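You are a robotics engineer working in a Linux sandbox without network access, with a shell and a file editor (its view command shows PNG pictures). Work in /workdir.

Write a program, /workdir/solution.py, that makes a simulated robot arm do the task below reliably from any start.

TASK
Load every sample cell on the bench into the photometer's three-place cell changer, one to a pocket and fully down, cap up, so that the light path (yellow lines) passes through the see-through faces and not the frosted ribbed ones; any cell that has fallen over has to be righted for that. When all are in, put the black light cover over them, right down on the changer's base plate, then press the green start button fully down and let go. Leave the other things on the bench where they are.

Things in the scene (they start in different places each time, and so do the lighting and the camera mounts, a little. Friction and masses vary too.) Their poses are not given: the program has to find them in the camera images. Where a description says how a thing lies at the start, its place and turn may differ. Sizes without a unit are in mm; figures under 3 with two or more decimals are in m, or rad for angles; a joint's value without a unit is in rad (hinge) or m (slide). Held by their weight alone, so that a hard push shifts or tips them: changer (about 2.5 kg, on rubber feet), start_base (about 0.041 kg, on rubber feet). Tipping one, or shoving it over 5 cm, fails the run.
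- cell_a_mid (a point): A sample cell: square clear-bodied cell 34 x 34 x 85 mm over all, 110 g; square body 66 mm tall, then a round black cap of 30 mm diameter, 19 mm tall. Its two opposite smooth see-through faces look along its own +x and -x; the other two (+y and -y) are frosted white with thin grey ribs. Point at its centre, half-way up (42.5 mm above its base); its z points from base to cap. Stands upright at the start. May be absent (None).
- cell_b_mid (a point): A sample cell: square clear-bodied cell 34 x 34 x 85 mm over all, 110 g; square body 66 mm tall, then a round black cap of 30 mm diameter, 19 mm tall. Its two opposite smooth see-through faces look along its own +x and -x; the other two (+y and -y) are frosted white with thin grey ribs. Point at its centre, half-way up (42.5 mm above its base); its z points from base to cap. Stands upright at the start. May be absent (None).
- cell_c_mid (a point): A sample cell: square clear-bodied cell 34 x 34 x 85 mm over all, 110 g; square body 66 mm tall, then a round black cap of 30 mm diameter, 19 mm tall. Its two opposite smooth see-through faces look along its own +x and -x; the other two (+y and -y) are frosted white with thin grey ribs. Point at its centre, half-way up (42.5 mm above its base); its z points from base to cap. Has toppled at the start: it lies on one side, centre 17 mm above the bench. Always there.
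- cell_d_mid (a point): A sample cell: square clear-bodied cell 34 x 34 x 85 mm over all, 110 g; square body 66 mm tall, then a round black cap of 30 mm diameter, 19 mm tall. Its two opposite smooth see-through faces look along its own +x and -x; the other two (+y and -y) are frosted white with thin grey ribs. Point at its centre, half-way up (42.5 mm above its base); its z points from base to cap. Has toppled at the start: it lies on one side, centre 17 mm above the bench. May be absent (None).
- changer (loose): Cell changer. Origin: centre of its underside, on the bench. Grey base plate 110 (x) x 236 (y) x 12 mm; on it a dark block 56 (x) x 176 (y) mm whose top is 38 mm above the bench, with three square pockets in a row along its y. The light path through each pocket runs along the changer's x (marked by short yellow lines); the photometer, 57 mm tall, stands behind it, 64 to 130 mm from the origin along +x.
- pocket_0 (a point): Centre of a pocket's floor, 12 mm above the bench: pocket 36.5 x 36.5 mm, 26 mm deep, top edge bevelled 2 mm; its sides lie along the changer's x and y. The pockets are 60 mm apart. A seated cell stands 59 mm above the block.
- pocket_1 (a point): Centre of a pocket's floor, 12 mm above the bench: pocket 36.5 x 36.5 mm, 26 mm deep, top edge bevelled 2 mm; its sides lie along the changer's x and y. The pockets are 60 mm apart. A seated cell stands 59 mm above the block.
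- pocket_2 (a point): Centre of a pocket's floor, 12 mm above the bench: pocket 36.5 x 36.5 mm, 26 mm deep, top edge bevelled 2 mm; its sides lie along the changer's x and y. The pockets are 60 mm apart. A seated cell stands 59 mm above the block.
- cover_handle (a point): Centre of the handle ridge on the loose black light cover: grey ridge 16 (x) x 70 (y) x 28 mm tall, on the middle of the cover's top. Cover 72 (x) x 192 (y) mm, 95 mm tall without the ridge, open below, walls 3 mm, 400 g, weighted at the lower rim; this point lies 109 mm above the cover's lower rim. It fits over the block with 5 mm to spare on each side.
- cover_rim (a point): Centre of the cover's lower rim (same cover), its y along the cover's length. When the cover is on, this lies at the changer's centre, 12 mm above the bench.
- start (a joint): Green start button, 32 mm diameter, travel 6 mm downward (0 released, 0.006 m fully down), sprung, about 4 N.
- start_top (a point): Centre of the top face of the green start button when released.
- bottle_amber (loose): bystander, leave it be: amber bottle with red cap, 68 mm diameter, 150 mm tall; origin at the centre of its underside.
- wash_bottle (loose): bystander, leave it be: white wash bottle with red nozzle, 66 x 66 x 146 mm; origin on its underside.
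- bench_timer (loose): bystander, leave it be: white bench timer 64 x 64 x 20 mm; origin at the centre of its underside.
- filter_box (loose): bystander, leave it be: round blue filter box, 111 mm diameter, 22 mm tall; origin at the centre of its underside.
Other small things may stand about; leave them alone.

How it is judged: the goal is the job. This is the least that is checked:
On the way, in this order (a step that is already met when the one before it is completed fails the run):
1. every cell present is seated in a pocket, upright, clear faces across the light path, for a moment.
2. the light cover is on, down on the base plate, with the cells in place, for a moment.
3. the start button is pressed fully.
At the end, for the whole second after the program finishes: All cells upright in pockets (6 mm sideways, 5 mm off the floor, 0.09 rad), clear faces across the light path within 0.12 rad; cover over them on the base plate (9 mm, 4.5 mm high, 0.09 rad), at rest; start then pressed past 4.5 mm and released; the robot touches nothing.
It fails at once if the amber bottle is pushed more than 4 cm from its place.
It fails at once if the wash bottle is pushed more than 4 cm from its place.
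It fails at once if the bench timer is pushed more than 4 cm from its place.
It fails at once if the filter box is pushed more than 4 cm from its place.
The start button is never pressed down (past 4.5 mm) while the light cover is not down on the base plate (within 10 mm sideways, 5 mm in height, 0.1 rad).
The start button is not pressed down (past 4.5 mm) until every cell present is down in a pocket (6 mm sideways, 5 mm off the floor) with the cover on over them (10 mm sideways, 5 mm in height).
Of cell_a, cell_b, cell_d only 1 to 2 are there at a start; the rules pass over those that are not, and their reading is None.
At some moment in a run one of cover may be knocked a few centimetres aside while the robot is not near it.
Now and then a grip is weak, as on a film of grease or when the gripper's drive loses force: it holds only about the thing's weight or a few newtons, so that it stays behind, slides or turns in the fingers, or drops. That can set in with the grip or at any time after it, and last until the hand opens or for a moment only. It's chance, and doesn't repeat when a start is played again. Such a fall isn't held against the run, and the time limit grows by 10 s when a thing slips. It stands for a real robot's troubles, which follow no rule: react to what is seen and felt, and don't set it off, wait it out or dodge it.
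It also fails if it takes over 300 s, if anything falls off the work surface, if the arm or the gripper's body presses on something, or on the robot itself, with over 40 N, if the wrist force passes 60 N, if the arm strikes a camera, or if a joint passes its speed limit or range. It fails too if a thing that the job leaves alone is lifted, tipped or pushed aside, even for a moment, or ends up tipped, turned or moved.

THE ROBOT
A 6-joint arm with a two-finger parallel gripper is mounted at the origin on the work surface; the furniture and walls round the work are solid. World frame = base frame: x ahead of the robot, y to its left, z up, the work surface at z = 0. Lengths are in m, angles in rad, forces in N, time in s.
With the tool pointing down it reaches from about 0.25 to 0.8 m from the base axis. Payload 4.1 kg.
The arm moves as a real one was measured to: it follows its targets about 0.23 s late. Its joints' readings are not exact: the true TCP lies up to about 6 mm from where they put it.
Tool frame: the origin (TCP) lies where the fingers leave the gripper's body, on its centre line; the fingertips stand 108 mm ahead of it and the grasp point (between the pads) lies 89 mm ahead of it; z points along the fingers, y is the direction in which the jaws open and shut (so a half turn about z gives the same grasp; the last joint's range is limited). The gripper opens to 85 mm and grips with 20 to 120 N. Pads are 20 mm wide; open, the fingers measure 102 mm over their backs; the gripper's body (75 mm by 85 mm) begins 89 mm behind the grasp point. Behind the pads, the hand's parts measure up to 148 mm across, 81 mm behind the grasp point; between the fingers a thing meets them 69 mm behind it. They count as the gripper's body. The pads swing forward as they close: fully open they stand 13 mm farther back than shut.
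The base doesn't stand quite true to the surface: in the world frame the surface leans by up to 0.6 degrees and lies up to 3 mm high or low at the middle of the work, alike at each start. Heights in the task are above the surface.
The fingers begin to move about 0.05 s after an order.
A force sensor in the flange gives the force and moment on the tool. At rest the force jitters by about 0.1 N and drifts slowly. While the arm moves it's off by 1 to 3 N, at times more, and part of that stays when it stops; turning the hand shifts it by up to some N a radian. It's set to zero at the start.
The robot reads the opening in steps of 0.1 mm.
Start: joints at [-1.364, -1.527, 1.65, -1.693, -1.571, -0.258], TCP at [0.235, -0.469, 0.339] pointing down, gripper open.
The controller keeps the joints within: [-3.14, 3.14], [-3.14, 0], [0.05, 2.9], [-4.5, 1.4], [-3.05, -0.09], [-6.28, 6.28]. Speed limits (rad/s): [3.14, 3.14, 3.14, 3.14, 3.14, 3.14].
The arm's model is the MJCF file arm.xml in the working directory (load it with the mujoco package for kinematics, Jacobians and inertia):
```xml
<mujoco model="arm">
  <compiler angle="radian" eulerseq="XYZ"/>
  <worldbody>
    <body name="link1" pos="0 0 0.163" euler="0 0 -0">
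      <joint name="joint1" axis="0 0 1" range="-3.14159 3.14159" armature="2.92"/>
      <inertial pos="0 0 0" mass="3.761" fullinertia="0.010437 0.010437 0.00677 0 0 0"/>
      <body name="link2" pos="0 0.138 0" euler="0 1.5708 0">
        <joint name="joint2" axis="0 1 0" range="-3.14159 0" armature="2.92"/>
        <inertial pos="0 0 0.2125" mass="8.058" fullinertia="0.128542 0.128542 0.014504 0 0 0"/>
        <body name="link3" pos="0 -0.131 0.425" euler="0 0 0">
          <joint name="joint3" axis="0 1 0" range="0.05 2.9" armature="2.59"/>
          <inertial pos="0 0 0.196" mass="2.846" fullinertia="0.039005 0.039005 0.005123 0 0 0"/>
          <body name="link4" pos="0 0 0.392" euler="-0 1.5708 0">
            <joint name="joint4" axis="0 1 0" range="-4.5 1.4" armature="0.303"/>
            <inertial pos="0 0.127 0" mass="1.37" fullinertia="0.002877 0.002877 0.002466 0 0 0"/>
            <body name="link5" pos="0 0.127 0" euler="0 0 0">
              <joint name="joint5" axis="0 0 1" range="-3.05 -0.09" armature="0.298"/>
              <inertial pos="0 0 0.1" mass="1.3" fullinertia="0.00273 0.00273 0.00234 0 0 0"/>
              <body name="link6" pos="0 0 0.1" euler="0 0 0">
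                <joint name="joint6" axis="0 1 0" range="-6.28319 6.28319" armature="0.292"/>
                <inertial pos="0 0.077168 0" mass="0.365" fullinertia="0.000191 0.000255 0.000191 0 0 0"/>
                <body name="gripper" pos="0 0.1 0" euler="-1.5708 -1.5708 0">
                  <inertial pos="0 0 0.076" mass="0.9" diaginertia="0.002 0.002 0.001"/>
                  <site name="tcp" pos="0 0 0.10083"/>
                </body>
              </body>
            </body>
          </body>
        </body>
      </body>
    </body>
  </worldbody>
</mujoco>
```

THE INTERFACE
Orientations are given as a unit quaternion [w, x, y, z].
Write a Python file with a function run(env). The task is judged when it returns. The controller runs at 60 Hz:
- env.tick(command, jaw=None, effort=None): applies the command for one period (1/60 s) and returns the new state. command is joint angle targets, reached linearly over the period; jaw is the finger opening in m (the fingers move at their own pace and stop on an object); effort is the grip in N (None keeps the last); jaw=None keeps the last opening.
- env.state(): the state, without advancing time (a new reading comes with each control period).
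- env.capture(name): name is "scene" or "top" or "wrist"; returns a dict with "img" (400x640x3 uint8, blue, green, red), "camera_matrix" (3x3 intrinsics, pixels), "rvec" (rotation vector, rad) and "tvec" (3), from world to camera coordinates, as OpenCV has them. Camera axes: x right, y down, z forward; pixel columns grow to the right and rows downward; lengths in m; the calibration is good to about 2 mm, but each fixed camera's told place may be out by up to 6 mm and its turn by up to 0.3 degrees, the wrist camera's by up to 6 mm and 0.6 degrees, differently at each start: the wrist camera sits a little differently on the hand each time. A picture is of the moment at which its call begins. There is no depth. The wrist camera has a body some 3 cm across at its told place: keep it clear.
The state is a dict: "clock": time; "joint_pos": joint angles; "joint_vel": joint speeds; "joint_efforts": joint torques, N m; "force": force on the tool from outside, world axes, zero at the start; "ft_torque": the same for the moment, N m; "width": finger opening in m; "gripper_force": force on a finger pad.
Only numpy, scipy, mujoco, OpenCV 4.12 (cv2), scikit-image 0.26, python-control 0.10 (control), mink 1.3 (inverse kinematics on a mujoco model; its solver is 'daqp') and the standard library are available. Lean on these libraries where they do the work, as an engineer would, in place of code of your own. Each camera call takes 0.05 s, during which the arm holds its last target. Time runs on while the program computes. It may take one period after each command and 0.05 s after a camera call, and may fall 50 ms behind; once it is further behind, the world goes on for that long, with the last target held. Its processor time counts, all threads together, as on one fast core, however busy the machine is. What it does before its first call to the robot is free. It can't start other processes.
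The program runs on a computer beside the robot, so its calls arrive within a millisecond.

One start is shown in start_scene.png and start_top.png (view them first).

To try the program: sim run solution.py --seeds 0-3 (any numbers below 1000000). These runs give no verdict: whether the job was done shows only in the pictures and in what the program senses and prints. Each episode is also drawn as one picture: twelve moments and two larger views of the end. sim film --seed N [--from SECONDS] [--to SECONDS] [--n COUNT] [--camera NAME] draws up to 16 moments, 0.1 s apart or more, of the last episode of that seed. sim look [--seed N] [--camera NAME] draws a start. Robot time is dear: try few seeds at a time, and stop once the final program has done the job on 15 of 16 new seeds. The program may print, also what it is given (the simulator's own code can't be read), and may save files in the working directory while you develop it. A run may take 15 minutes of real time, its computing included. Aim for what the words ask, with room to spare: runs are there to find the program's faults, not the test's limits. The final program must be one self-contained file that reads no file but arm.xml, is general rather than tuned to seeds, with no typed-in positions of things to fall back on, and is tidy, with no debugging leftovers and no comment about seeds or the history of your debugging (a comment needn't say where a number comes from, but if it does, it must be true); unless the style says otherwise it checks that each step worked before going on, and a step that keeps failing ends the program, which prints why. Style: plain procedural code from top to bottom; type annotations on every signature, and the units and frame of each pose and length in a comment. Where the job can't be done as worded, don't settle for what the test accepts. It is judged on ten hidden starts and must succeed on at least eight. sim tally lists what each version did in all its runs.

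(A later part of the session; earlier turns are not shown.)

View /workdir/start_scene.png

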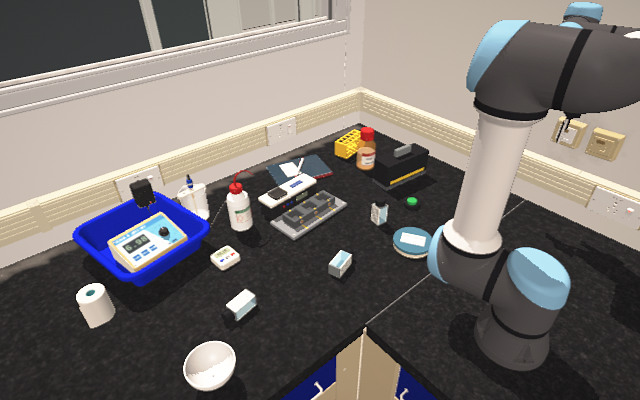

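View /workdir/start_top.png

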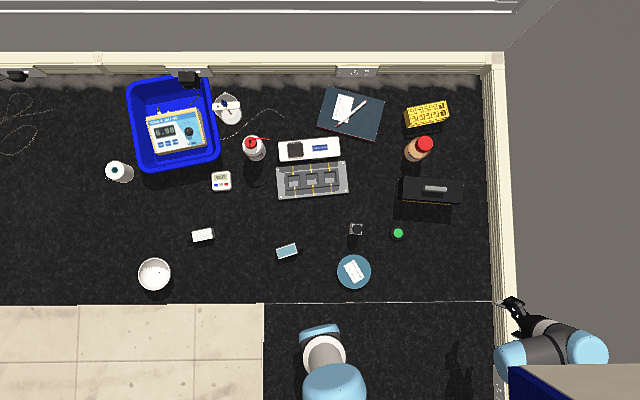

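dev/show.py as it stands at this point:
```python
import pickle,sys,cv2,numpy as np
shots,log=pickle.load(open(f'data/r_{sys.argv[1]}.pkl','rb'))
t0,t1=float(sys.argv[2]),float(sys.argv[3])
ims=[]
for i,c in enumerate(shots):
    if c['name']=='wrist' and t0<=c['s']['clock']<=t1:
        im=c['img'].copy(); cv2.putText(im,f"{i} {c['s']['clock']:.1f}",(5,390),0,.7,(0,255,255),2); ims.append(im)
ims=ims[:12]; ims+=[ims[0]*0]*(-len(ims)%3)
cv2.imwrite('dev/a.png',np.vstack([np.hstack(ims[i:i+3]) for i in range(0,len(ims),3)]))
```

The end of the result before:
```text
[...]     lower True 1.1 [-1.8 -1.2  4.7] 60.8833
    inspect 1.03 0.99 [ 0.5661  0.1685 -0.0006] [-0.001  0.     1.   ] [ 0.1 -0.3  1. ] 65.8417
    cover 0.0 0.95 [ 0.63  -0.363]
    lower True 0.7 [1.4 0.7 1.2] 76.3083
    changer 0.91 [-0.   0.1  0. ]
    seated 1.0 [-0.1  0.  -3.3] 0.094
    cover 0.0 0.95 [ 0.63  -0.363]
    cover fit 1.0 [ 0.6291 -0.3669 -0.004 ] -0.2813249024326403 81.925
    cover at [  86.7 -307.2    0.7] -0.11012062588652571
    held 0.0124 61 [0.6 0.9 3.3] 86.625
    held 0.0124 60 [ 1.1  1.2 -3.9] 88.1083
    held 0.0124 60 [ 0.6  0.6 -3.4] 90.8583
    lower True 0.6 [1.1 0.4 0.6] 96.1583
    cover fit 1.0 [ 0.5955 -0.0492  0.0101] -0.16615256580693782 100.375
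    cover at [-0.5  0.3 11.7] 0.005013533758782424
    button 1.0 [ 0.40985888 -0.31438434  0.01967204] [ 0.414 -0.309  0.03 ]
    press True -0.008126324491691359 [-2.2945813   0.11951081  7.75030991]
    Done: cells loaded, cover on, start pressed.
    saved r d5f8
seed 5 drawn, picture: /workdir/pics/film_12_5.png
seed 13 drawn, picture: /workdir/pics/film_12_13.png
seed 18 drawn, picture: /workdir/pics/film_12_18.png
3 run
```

```bash
cd /workdir; python dev/show.py 3ee0 64 82;  python dev/lgx.py 3ee0 68 75.5 8; python dev/lgx.py 5560 126 129 6
```

View /workdir/dev/a.png

View /workdir/pics/film_12_5.png

```text
68.02 [550.7 278.1  55.3] [550.6 278.1  55.7] [0.2 0.1 0.2] [0.   0.01 0.  ] 60.0 0.0
68.15 [550.7 278.1  55.3] [550.6 278.1  55.4] [ 0.1 -0.3  0.2] [ 0.    0.   -0.01] 60.0 0.0
68.28 [550.7 278.1  55.3] [550.7 278.1  55.3] [ 0.1 -0.3  0.1] [0.   0.01 0.  ] 46.6 0.0
68.42 [550.7 278.1  55.3] [550.9 278.2  55.7] [ 0.1 -0.5  2.8] [-0.    0.03  0.  ] 31.7 47.2
68.60 [550.7 278.1  55.8] [550.9 278.2  55.7] [ 0.  -0.3  3.8] [0.03 0.02 0.01] 31.7 47.4
68.73 [550.7 278.1  68.2] [550.6 278.1  56. ] [ 0.7 -0.2 -0.8] [ 0.04 -0.07  0.  ] 33.7 5.9
68.87 [550.7 278.1  86.6] [550.5 278.1  62.9] [ 0.   0.3 -1. ] [ 0.01 -0.04 -0.01] 33.7 5.0
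69.00 [550.7 278.1  95.3] [550.8 278.1  76.6] [ 0.1 -0.3 -0.4] [-0.05  0.06 -0.  ] 33.7 4.8
69.13 [550.7 278.1  95.3] [550.9 278.2  88. ] [ 0.2 -0.2 -0.5] [-0.01 -0.   -0.  ] 29.4 50.9
69.27 [550.7 278.1  95.3] [550.8 278.2  92.8] [ 0.2  0.1 -1.7] [-0.02 -0.01 -0.  ] 29.4 50.9
69.40 [550.7 278.1  95.3] [550.7 278.2  94.4] [ 0.5  0.1 -1. ] [ 0.   -0.   -0.01] 29.4 50.9
69.53 [550.7 278.1  95.3] [550.7 278.1  94.9] [ 0.3 -0.1 -1.2] [ 0.   -0.01 -0.  ] 29.4 50.9
69.72 [550.7 278.1  98.4] [550.6 278.1  95.1] [ 0.3 -0.  -1. ] [ 0.   -0.01 -0.02] 29.4 50.9
69.85 [550.7 278.1 107.3] [550.5 278.1  97.1] [ 0.2 -0.2 -1.8] [-0.01 -0.   -0.01] 29.4 50.9
69.98 [551.3 275.4 107.9] [550.7 278.1 102.6] [ 0.  0. -1.] [ 0.01 -0.01 -0.01] 29.4 50.9
70.12 [553.9 263.6 107.9] [551.1 276.4 106. ] [ 0.3  0.4 -1.1] [ 0.07  0.01 -0.01] 29.4 50.9
70.25 [558.4 243.1 107.9] [552.8 268.7 107.2] [ 0.5  1.2 -1.5] [ 0.1   0.02 -0.01] 29.4 50.9
70.38 [564.6 215.1 107.9] [556.2 253.4 107.6] [ 0.3  0.6 -0.9] [ 0.09  0.03 -0.  ] 29.4 50.9
70.52 [572.  181.3 107.9] [561.6 230.4 107.7] [ 1.   1.  -0.8] [ 0.08  0.03 -0.01] 29.4 50.9
70.65 [580.3 143.8 107.9] [568.3 200.8 107.8] [ 0.2  1.2 -1.4] [ 0.07  0.01 -0.01] 29.4 50.9
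70.78 [588.8 104.9 107.9] [576.2 166.4 107.8] [ 0.1  1.4 -2.4] [ 0.01  0.01 -0.02] 29.4 50.9
70.92 [597.2  66.8 107.9] [584.6 129.2 107.8] [ 1.   0.6 -0.9] [ 0.   -0.   -0.02] 29.4 50.9
71.05 [604.9  31.9 107.9] [592.9  91.4 107.8] [ 0.6  1.  -1.4] [-0.02 -0.01 -0.01] 29.4 50.9
71.18 [611.4   2.3 107.9] [600.7  56.3 107.8] [-1.5 11.6  4.6] [ 3.79  0.91 -0.  ] 29.4 51.1
71.32 [616.4 -20.2 107.9] [607.7  23.9 107.8] [0.9 5.7 1.5] [ 1.73  0.24 -0.02] 29.4 47.3
71.45 [619.5 -34.3 107.9] [613.5  -3.1 108.1] [-0.   2.5  4.7] [ 0.59  0.05 -0.  ] 29.4 46.5
71.58 [620.5 -39.1 107.9] [617.4 -22.3 108.2] [0.8 2.9 3.7] [ 0.51  0.1  -0.04] 29.4 46.4
71.72 [620.5 -39.1 107.9] [619.5 -33.  108.1] [0.7 2.3 2.8] [ 0.49  0.09 -0.04] 29.4 46.3
71.85 [620.5 -39.1 107.9] [620.3 -37.  108.1] [0.1 3.2 2.6] [0.77 0.18 0.04] 29.4 46.2
71.98 [620.5 -39.1 107.9] [620.4 -38.1 107.9] [0.5 4.3 2.1] [1.01 0.13 0.02] 29.4 46.2
72.12 [620.5 -39.1 107.9] [620.5 -38.5 107.9] [0.6 4.6 1.9] [1.06 0.12 0.02] 29.4 46.2
72.25 [620.5 -39.1 107.9] [620.6 -38.6 107.9] [0.5 4.6 1.9] [1.08 0.12 0.02] 29.4 46.2
72.38 [620.5 -39.1 107.9] [620.6 -38.7 107.9] [0.5 4.7 2. ] [1.1  0.1  0.02] 29.4 46.2
72.52 [620.5 -39.1 107.9] [620.5 -38.7 107.9] [0.6 4.7 1.9] [1.1  0.11 0.03] 29.4 46.2
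72.65 [620.5 -39.1 107.9] [620.5 -38.7 107.9] [0.7 4.6 1.8] [1.09 0.11 0.02] 29.4 46.2
72.78 [620.5 -39.1 107.9] [620.5 -38.7 107.9] [0.6 4.7 1.6] [1.1  0.1  0.03] 29.4 46.2
72.97 [620.5 -39.1 107.9] [620.6 -38.7 107.9] [0.5 4.5 1.8] [1.11 0.11 0.01] 29.4 46.2
73.10 [620.5 -39.1 104.6] [620.6 -38.7 107.8] [-0.3  3.9  3.1] [0.92 0.27 0.05] 29.4 46.3
73.23 [620.5 -39.1 100.8] [620.8 -38.8 106.3] [1.5 3.5 3.8] [ 0.87 -0.37 -0.03] 29.4 46.4
73.37 [620.5 -39.1  97.1] [621.1 -38.9 103.5] [2.6 3.4 5. ] [ 0.9  -0.7  -0.07] 29.4 46.6
73.50 [620.5 -39.1  93.4] [621.1 -38.9 100. ] [2.4 3.1 5. ] [ 0.85 -0.56 -0.06] 29.4 46.5
73.63 [620.5 -39.1  89.6] [621.1 -38.9  96.4] [2.5 2.9 6.2] [ 0.84 -0.53 -0.06] 29.4 46.5
73.77 [620.5 -39.1  85.9] [621.1 -38.9  92.7] [1.8 2.4 6.4] [ 0.74 -0.43 -0.06] 29.4 46.4
73.90 [620.5 -39.1  82.1] [621.1 -39.   89. ] [1.6 2.6 7.1] [ 0.73 -0.28 -0.03] 29.4 46.5
74.03 [620.5 -39.1  78.4] [621.1 -39.   85.3] [1.  2.2 8.9] [ 0.67 -0.19 -0.02] 29.4 46.6
74.17 [621.1 -39.   85.3] [621.1 -39.   83.5] [1.3 3.5 7.1] [ 1.01 -0.18 -0.03] 29.4 46.2
74.30 [621.1 -39.   85.3] [621.3 -38.6  84.6] [1.6 4.7 4.1] [ 1.21 -0.17  0.  ] 29.4 45.6
74.43 [621.1 -39.   85.3] [621.2 -38.8  85.2] [1.3 1.3 0.5] [-0.01 -0.01 -0.05] 35.5 0.0
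74.57 [621.1 -39.   85.3] [621.1 -39.   85.2] [1.2 1.4 0.2] [-0.01  0.   -0.04] 49.9 0.0
74.70 [621.1 -39.   85.8] [621.1 -39.   85.3] [1.3 1.4 0.4] [-0.    0.01 -0.03] 50.0 0.0
74.83 [621.1 -39.3 112.8] [620.9 -39.   86.5] [ 0.9  1.3 -1.4] [-0.02  0.01 -0.03] 50.0 0.0
74.97 [621.1 -39.5 139.9] [621.  -39.2 101.2] [ 1.4  1.9 -0.8] [-0.02  0.   -0.02] 50.0 0.0
75.10 [621.1 -39.5 157.8] [621.6 -39.5 123.9] [ 0.5  1.7 -0.4] [-0.02  0.   -0.02] 50.0 0.0
75.23 [621.1 -39.5 195. ] [621.4 -39.5 145. ] [ 1.1  1.6 -0.9] [-0.03  0.   -0.02] 50.0 0.0
75.37 [619.  -37.6 206.3] [621.9 -39.7 173.9] [ 1.   1.5 -0. ] [-0.04 -0.01 -0.01] 50.0 0.0
126.02 [ 322.9 -299.    33.1] [ 322.9 -299.    34.9] [-1.9 -1.9  1.8] [0.04 0.17 0.11] 0.0 0.8
126.12 [ 322.9 -299.    32.3] [ 322.9 -299.    34.1] [-2.2 -1.7  2.1] [0.09 0.2  0.11] 0.0 1.0
126.22 [ 322.9 -299.    31.5] [ 322.9 -299.    33.3] [-2.1 -1.1  2. ] [0.15 0.21 0.11] 0.0 1.2
126.32 [ 322.9 -299.    30.7] [ 322.9 -299.    32.5] [-2.  -1.2  3. ] [0.22 0.24 0.1 ] 0.0 1.4
126.42 [ 322.9 -299.    29.9] [ 322.9 -299.    31.7] [-1.8 -0.6  3.3] [0.28 0.24 0.1 ] 0.0 1.6
126.52 [ 322.9 -299.    29. ] [ 323.  -299.    30.9] [-1.9 -0.7  3.2] [0.31 0.25 0.09] 0.0 1.8
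126.62 [ 322.9 -299.    28.2] [ 323.  -299.    30.1] [-2.2  0.2  7.3] [0.6  0.39 0.09] 0.0 3.8
126.72 [ 323. -299.   30.] [ 323.  -299.2   29.8] [-5.9  4.9 20.2] [2.09 1.47 0.1 ] 0.0 10.1
126.82 [ 323. -299.   30.] [ 323.  -299.1   30. ] [-4.6  3.  13.4] [1.49 1.1  0.09] 0.0 6.7
126.92 [ 323. -299.   30.] [ 323.  -299.1   30.1] [-3.6  1.6  9.3] [1.02 0.78 0.1 ] 0.0 4.6
127.02 [ 323.  -299.    39.7] [ 323.  -299.    30.2] [-3.1  0.6  6.1] [0.69 0.55 0.1 ] 0.0 3.1
127.12 [ 323.  -299.    71.5] [ 322.9 -298.9   33.3] [-1.6 -2.5  0.4] [-0.17  0.    0.1 ] 0.0 1.1
127.22 [ 323.  -299.   109.9] [ 322.9 -299.    47.5] [-1.6 -2.1 -2.1] [-0.13  0.12  0.12] 0.0 0.0
127.32 [ 323.  -299.   135.6] [ 323.5 -300.    73.4] [-2.  -1.8  0.3] [-0.17  0.09  0.1 ] 0.0 0.0
127.42 [ 323.  -299.1  139.1] [ 324.  -300.8  101.9] [-2.2 -1.3  1.1] [-0.16  0.1   0.12] 0.0 0.0
127.52 [ 323.  -299.1  139.1] [ 323.8 -300.5  121.7] [-1.5 -1.9  0.9] [-0.13  0.11  0.11] 0.0 0.0
127.62 [ 323.  -299.1  139.1] [ 323.4 -299.9  131.5] [-1.5 -2.5 -0.1] [-0.16  0.08  0.11] 0.0 0.0
127.72 [ 323.  -299.1  139.1] [ 323.2 -299.4  135.9] [-2.  -2.5  0.1] [-0.14  0.1   0.1 ] 0.0 0.0
127.82 [ 323.  -299.1  139.1] [ 323.  -299.2  137.7] [-1.7 -1.8 -0.3] [-0.12  0.1   0.11] 0.0 0.0
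127.92 [ 323.  -299.1  139.1] [ 323.  -299.1  138.5] [-1.6 -1.7 -0. ] [-0.12  0.11  0.1 ] 0.0 0.0
128.02 [ 323.  -299.1  139.1] [ 323.  -299.1  138.9] [-1.4 -1.9 -0.4] [-0.12  0.08  0.11] 0.0 0.0
```

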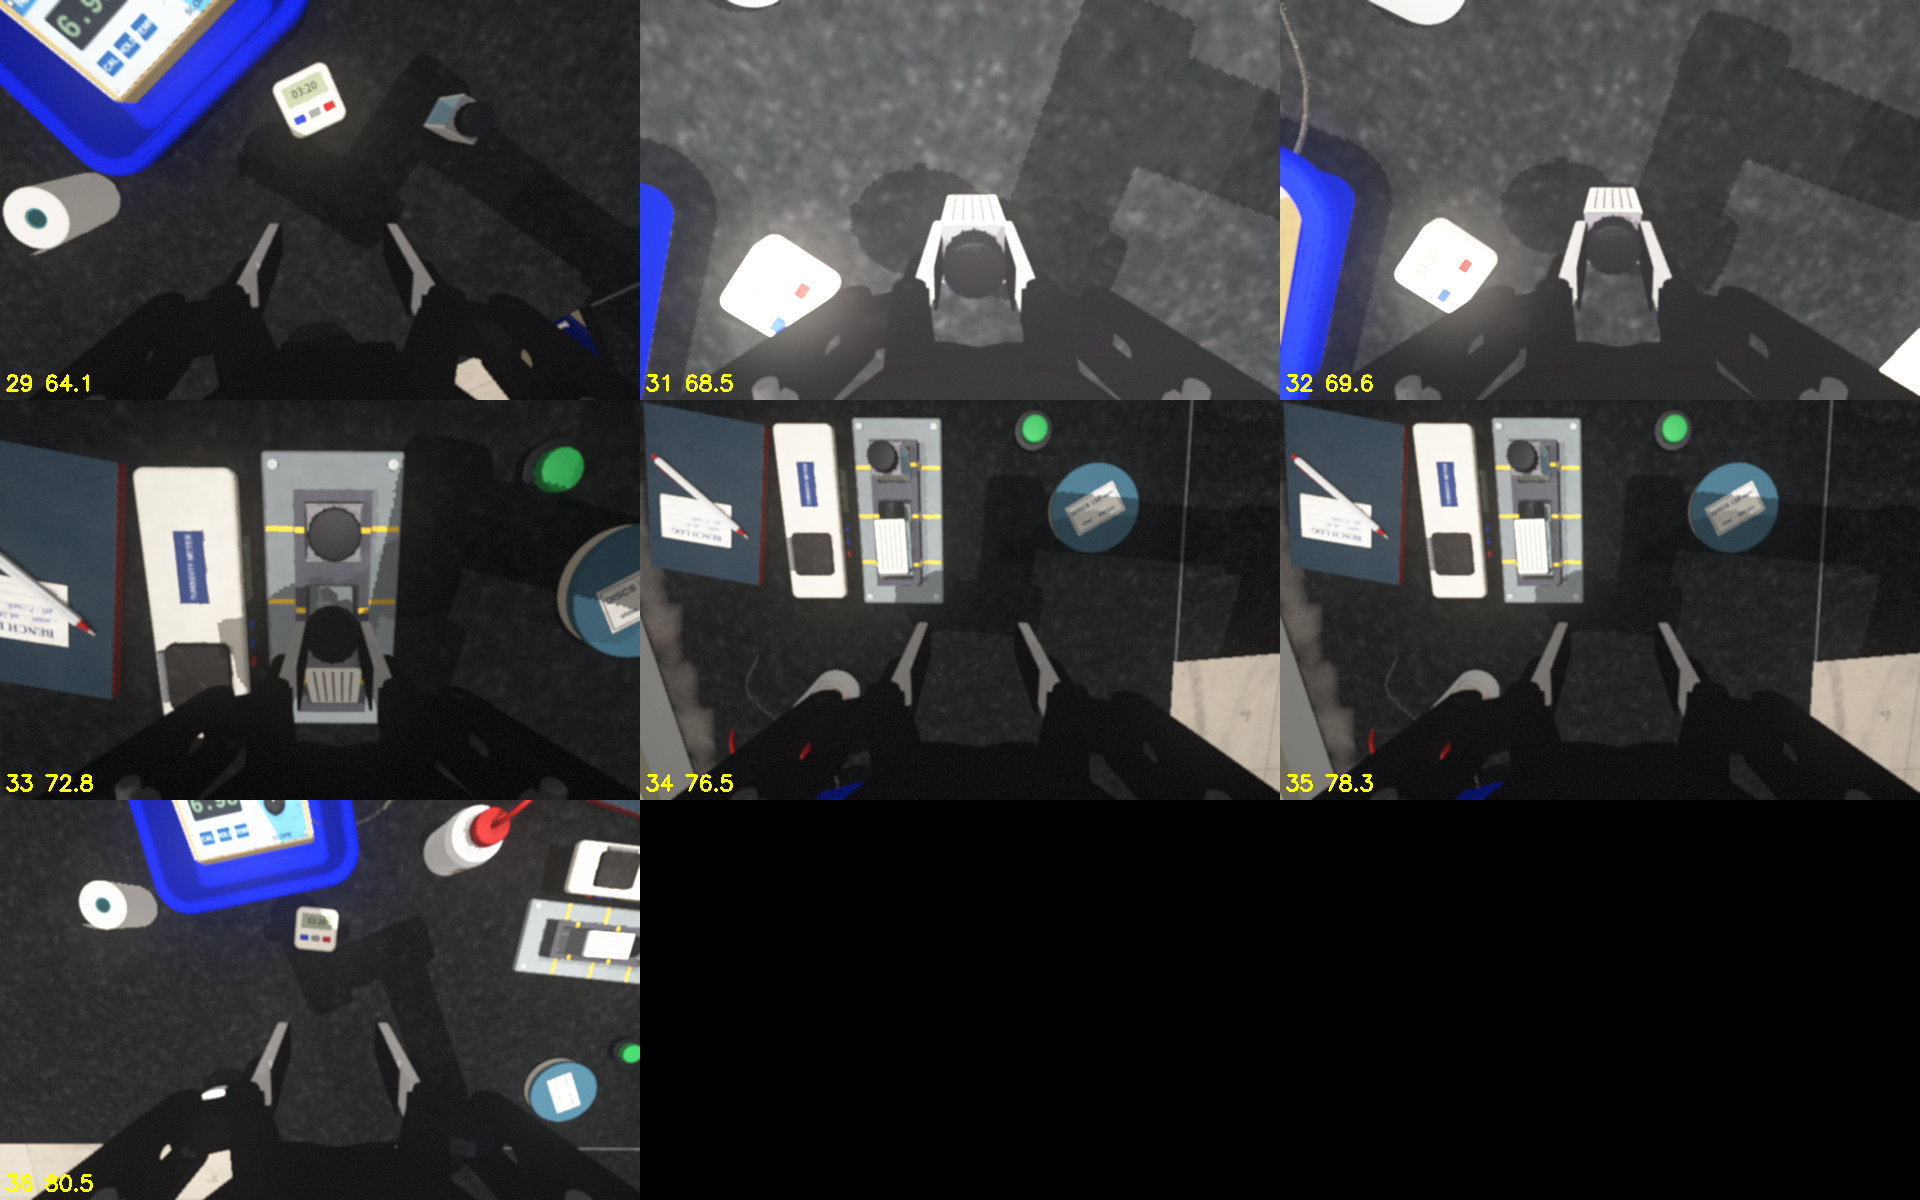

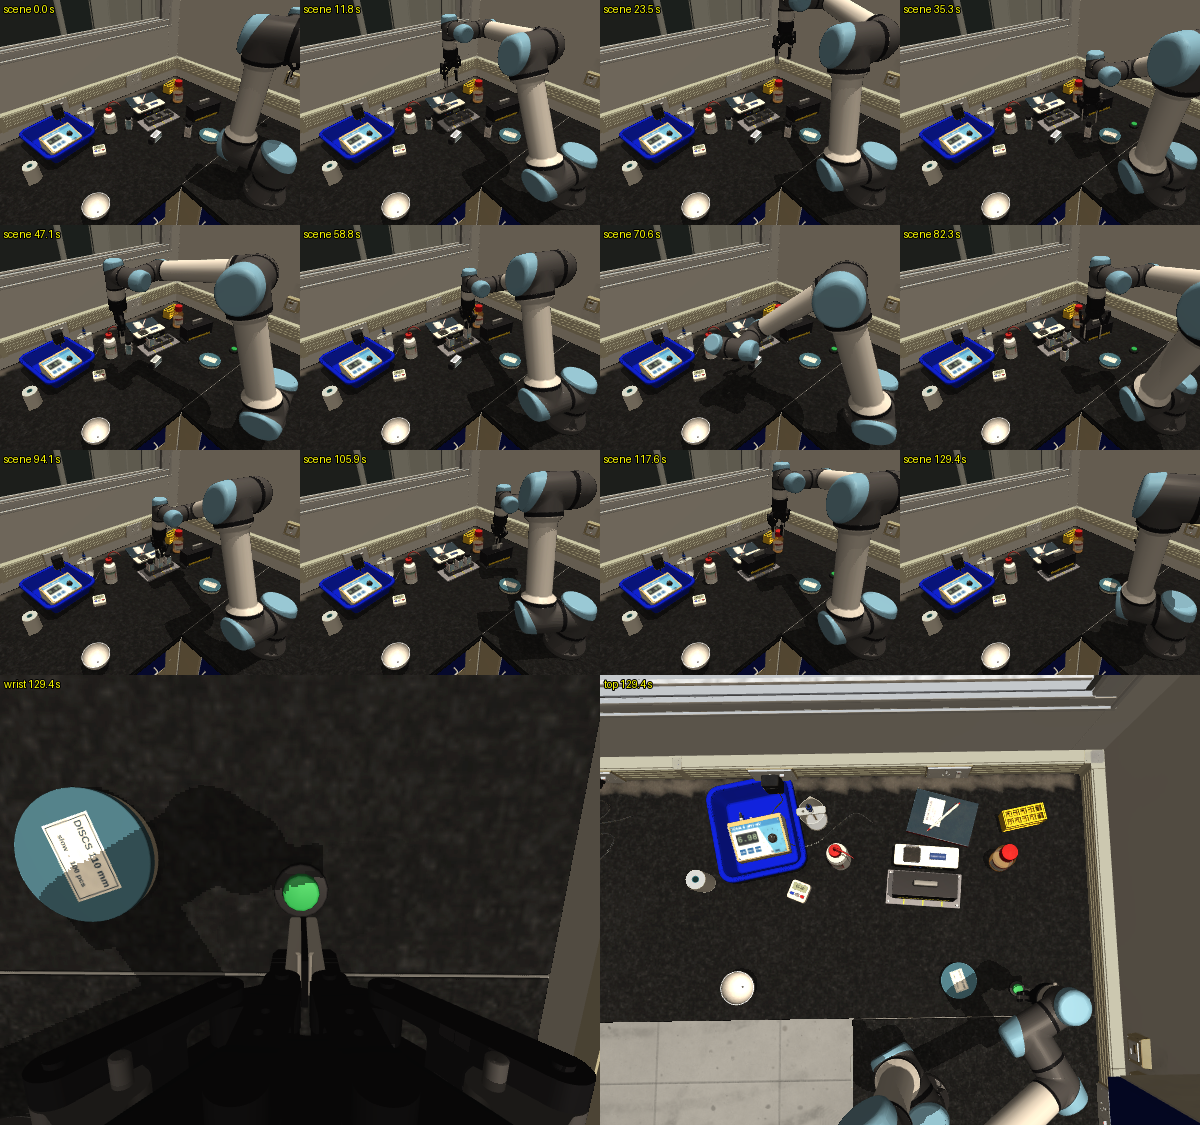

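```bash
cd /workdir; cat > dev/t.py <<'E'
def slid(a,b,mount,load):
    mask=np.zeros(a.clear.shape,np.uint8); paint(mask,project(a.matrix,mount,load),1)
    x,y,w,h=cv2.boundingRect(mask)
    A,B=(np.sqrt(channel(v,'light')) for v in (a,b))
    s=cv2.matchTemplate(B[y-25:y+h+25,x-4:x+w+4],A[y:y+h,x:x+w],cv2.TM_CCOEFF_NORMED,mask=mask[y:y+h,x:x+w])
    i,j=np.unravel_index(s.argmax(),s.shape); return i-25,j-4,s.max().round(2)
ims=[]
for f in sorted(glob.glob('data/r_*.pkl')):
    robot,V,shots,log=load(f)
    ch=calibrate(robot,V[3:15],spot_changer(V[1]))
    for k in range(15,len(V)-2):
        if shots[k]['s']['gripper_force']>3 and shots[k-1]['s']['gripper_force']<1 and shots[k]['name']=='wrist':
            hand=forward(V[k].joints); w=shots[k]['s']['width']
            if w>.02:
                up=hand[2,:3]; lean=lean_of(hand)
                grip=cell_grip(0,0 if lean<.1 else np.pi/2-lean,False)
                if lean>.1 and up[0]<0: grip=cell_grip(0,np.pi/2-lean,True)
                L=cell_load(grip)
            else: L=apply(np.linalg.inv(hand_pose((0,0,.117),np.pi/2)),corners(HANDLE_BOX+[[-.002,-.012,0],[.002,.012,0]]))
            print(f[-8:],k,round(w,3),round(lean_of(hand),1),slid(V[k],V[k+1],robot.mount,L),slid(V[k],V[k+2],robot.mount,L))
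            m=np.zeros(V[k].clear.shape,np.uint8); paint(m,project(V[k].matrix,robot.mount,L),1)
            ims.append((V[k].image*(.5+.5*m[...,None]))[140:340,245:405])
mont(ims,10)
def z(f,t):
    shots,log=pickle.load(open(f'data/r_{f}.pkl','rb')); k=max(i for i,c in enumerate(shots) if c['name']=='wrist' and c['s']['clock']<t)
    return [cv2.resize(shots[j]['img'][70:170,u-60:u+60],None,fx=4,fy=4,interpolation=cv2.INTER_CUBIC) for j in (k-1,k) for u in (110,540)]
mont(z('5560',68)+z('0d6d',82.8),4,'dev/b.png')
E
cat dev/part[1234].py dev/off.py dev/t.py > dev/x.py; python dev/x.py | grep pkl
```

View /workdir/dev/a.png

View /workdir/dev/b.png

```text
0d6d.pkl 18 0.032 0.0 (np.int64(-1), np.int64(0), np.float32(0.78)) (np.int64(0), np.int64(0), np.float32(0.9))
0d6d.pkl 25 0.032 0.8 (np.int64(0), np.int64(0), np.float32(0.99)) (np.int64(2), np.int64(0), np.float32(0.34))
0d6d.pkl 31 0.032 0.0 (np.int64(0), np.int64(0), np.float32(0.96)) (np.int64(-2), np.int64(0), np.float32(0.81))
0d6d.pkl 38 0.032 0.8 (np.int64(0), np.int64(0), np.float32(0.99)) (np.int64(-2), np.int64(0), np.float32(0.82))
0d6d.pkl 44 0.032 0.0 (np.int64(0), np.int64(0), np.float32(1.0)) (np.int64(-1), np.int64(0), np.float32(0.84))
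0d6d.pkl 51 0.013 0.0 (np.int64(0), np.int64(0), np.float32(1.0)) (np.int64(0), np.int64(0), np.float32(0.93))
3ee0.pkl 18 0.032 0.0 (np.int64(0), np.int64(0), np.float32(0.99)) (np.int64(-2), np.int64(0), np.float32(0.91))
3ee0.pkl 25 0.032 0.8 (np.int64(2), np.int64(0), np.float32(0.99)) (np.int64(0), np.int64(0), np.float32(0.78))
3ee0.pkl 31 0.032 0.0 (np.int64(-8), np.int64(1), np.float32(0.77)) (np.int64(-25), np.int64(2), np.float32(0.54))
5560.pkl 18 0.032 0.0 (np.int64(0), np.int64(0), np.float32(0.99)) (np.int64(0), np.int64(0), np.float32(0.97))
5560.pkl 25 0.032 0.0 (np.int64(0), np.int64(0), np.float32(0.91)) (np.int64(0), np.int64(0), np.float32(0.91))
5560.pkl 32 0.032 0.8 (np.int64(0), np.int64(0), np.float32(0.99)) (np.int64(-3), np.int64(0), np.float32(0.81))
5560.pkl 38 0.032 0.0 (np.int64(0), np.int64(0), np.float32(0.99)) (np.int64(0), np.int64(0), np.float32(0.86))
5560.pkl 45 0.012 0.0 (np.int64(0), np.int64(0), np.float32(1.0)) (np.int64(0), np.int64(0), np.float32(0.98))
a454.pkl 18 0.032 0.0 (np.int64(0), np.int64(0), np.float32(1.0)) (np.int64(-1), np.int64(0), np.float32(0.88))
a454.pkl 25 0.032 0.8 (np.int64(0), np.int64(0), np.float32(0.99)) (np.int64(0), np.int64(0), np.float32(0.93))
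a454.pkl 31 0.032 0.0 (np.int64(0), np.int64(0), np.float32(1.0)) (np.int64(0), np.int64(0), np.float32(0.98))
a454.pkl 38 0.032 0.4 (np.int64(0), np.int64(0), np.float32(1.0)) (np.int64(-2), np.int64(0), np.float32(0.57))
a454.pkl 44 0.032 0.0 (np.int64(0), np.int64(0), np.float32(0.98)) (np.int64(-1), np.int64(0), np.float32(0.87))
a454.pkl 51 0.013 0.0 (np.int64(0), np.int64(0), np.float32(0.99)) (np.int64(0), np.int64(0), np.float32(0.98))
d5f8.pkl 18 0.032 0.0 (np.int64(0), np.int64(0), np.float32(0.99)) (np.int64(-1), np.int64(0), np.float32(0.89))
d5f8.pkl 25 0.032 0.8 (np.int64(0), np.int64(0), np.float32(1.0)) (np.int64(-2), np.int64(0), np.float32(0.81))
d5f8.pkl 31 0.032 0.0 (np.int64(0), np.int64(0), np.float32(1.0)) (np.int64(-1), np.int64(0), np.float32(0.88))
d5f8.pkl 38 0.012 0.0 (np.int64(0), np.int64(0), np.float32(0.99)) (np.int64(1), np.int64(0), np.float32(0.85))
```

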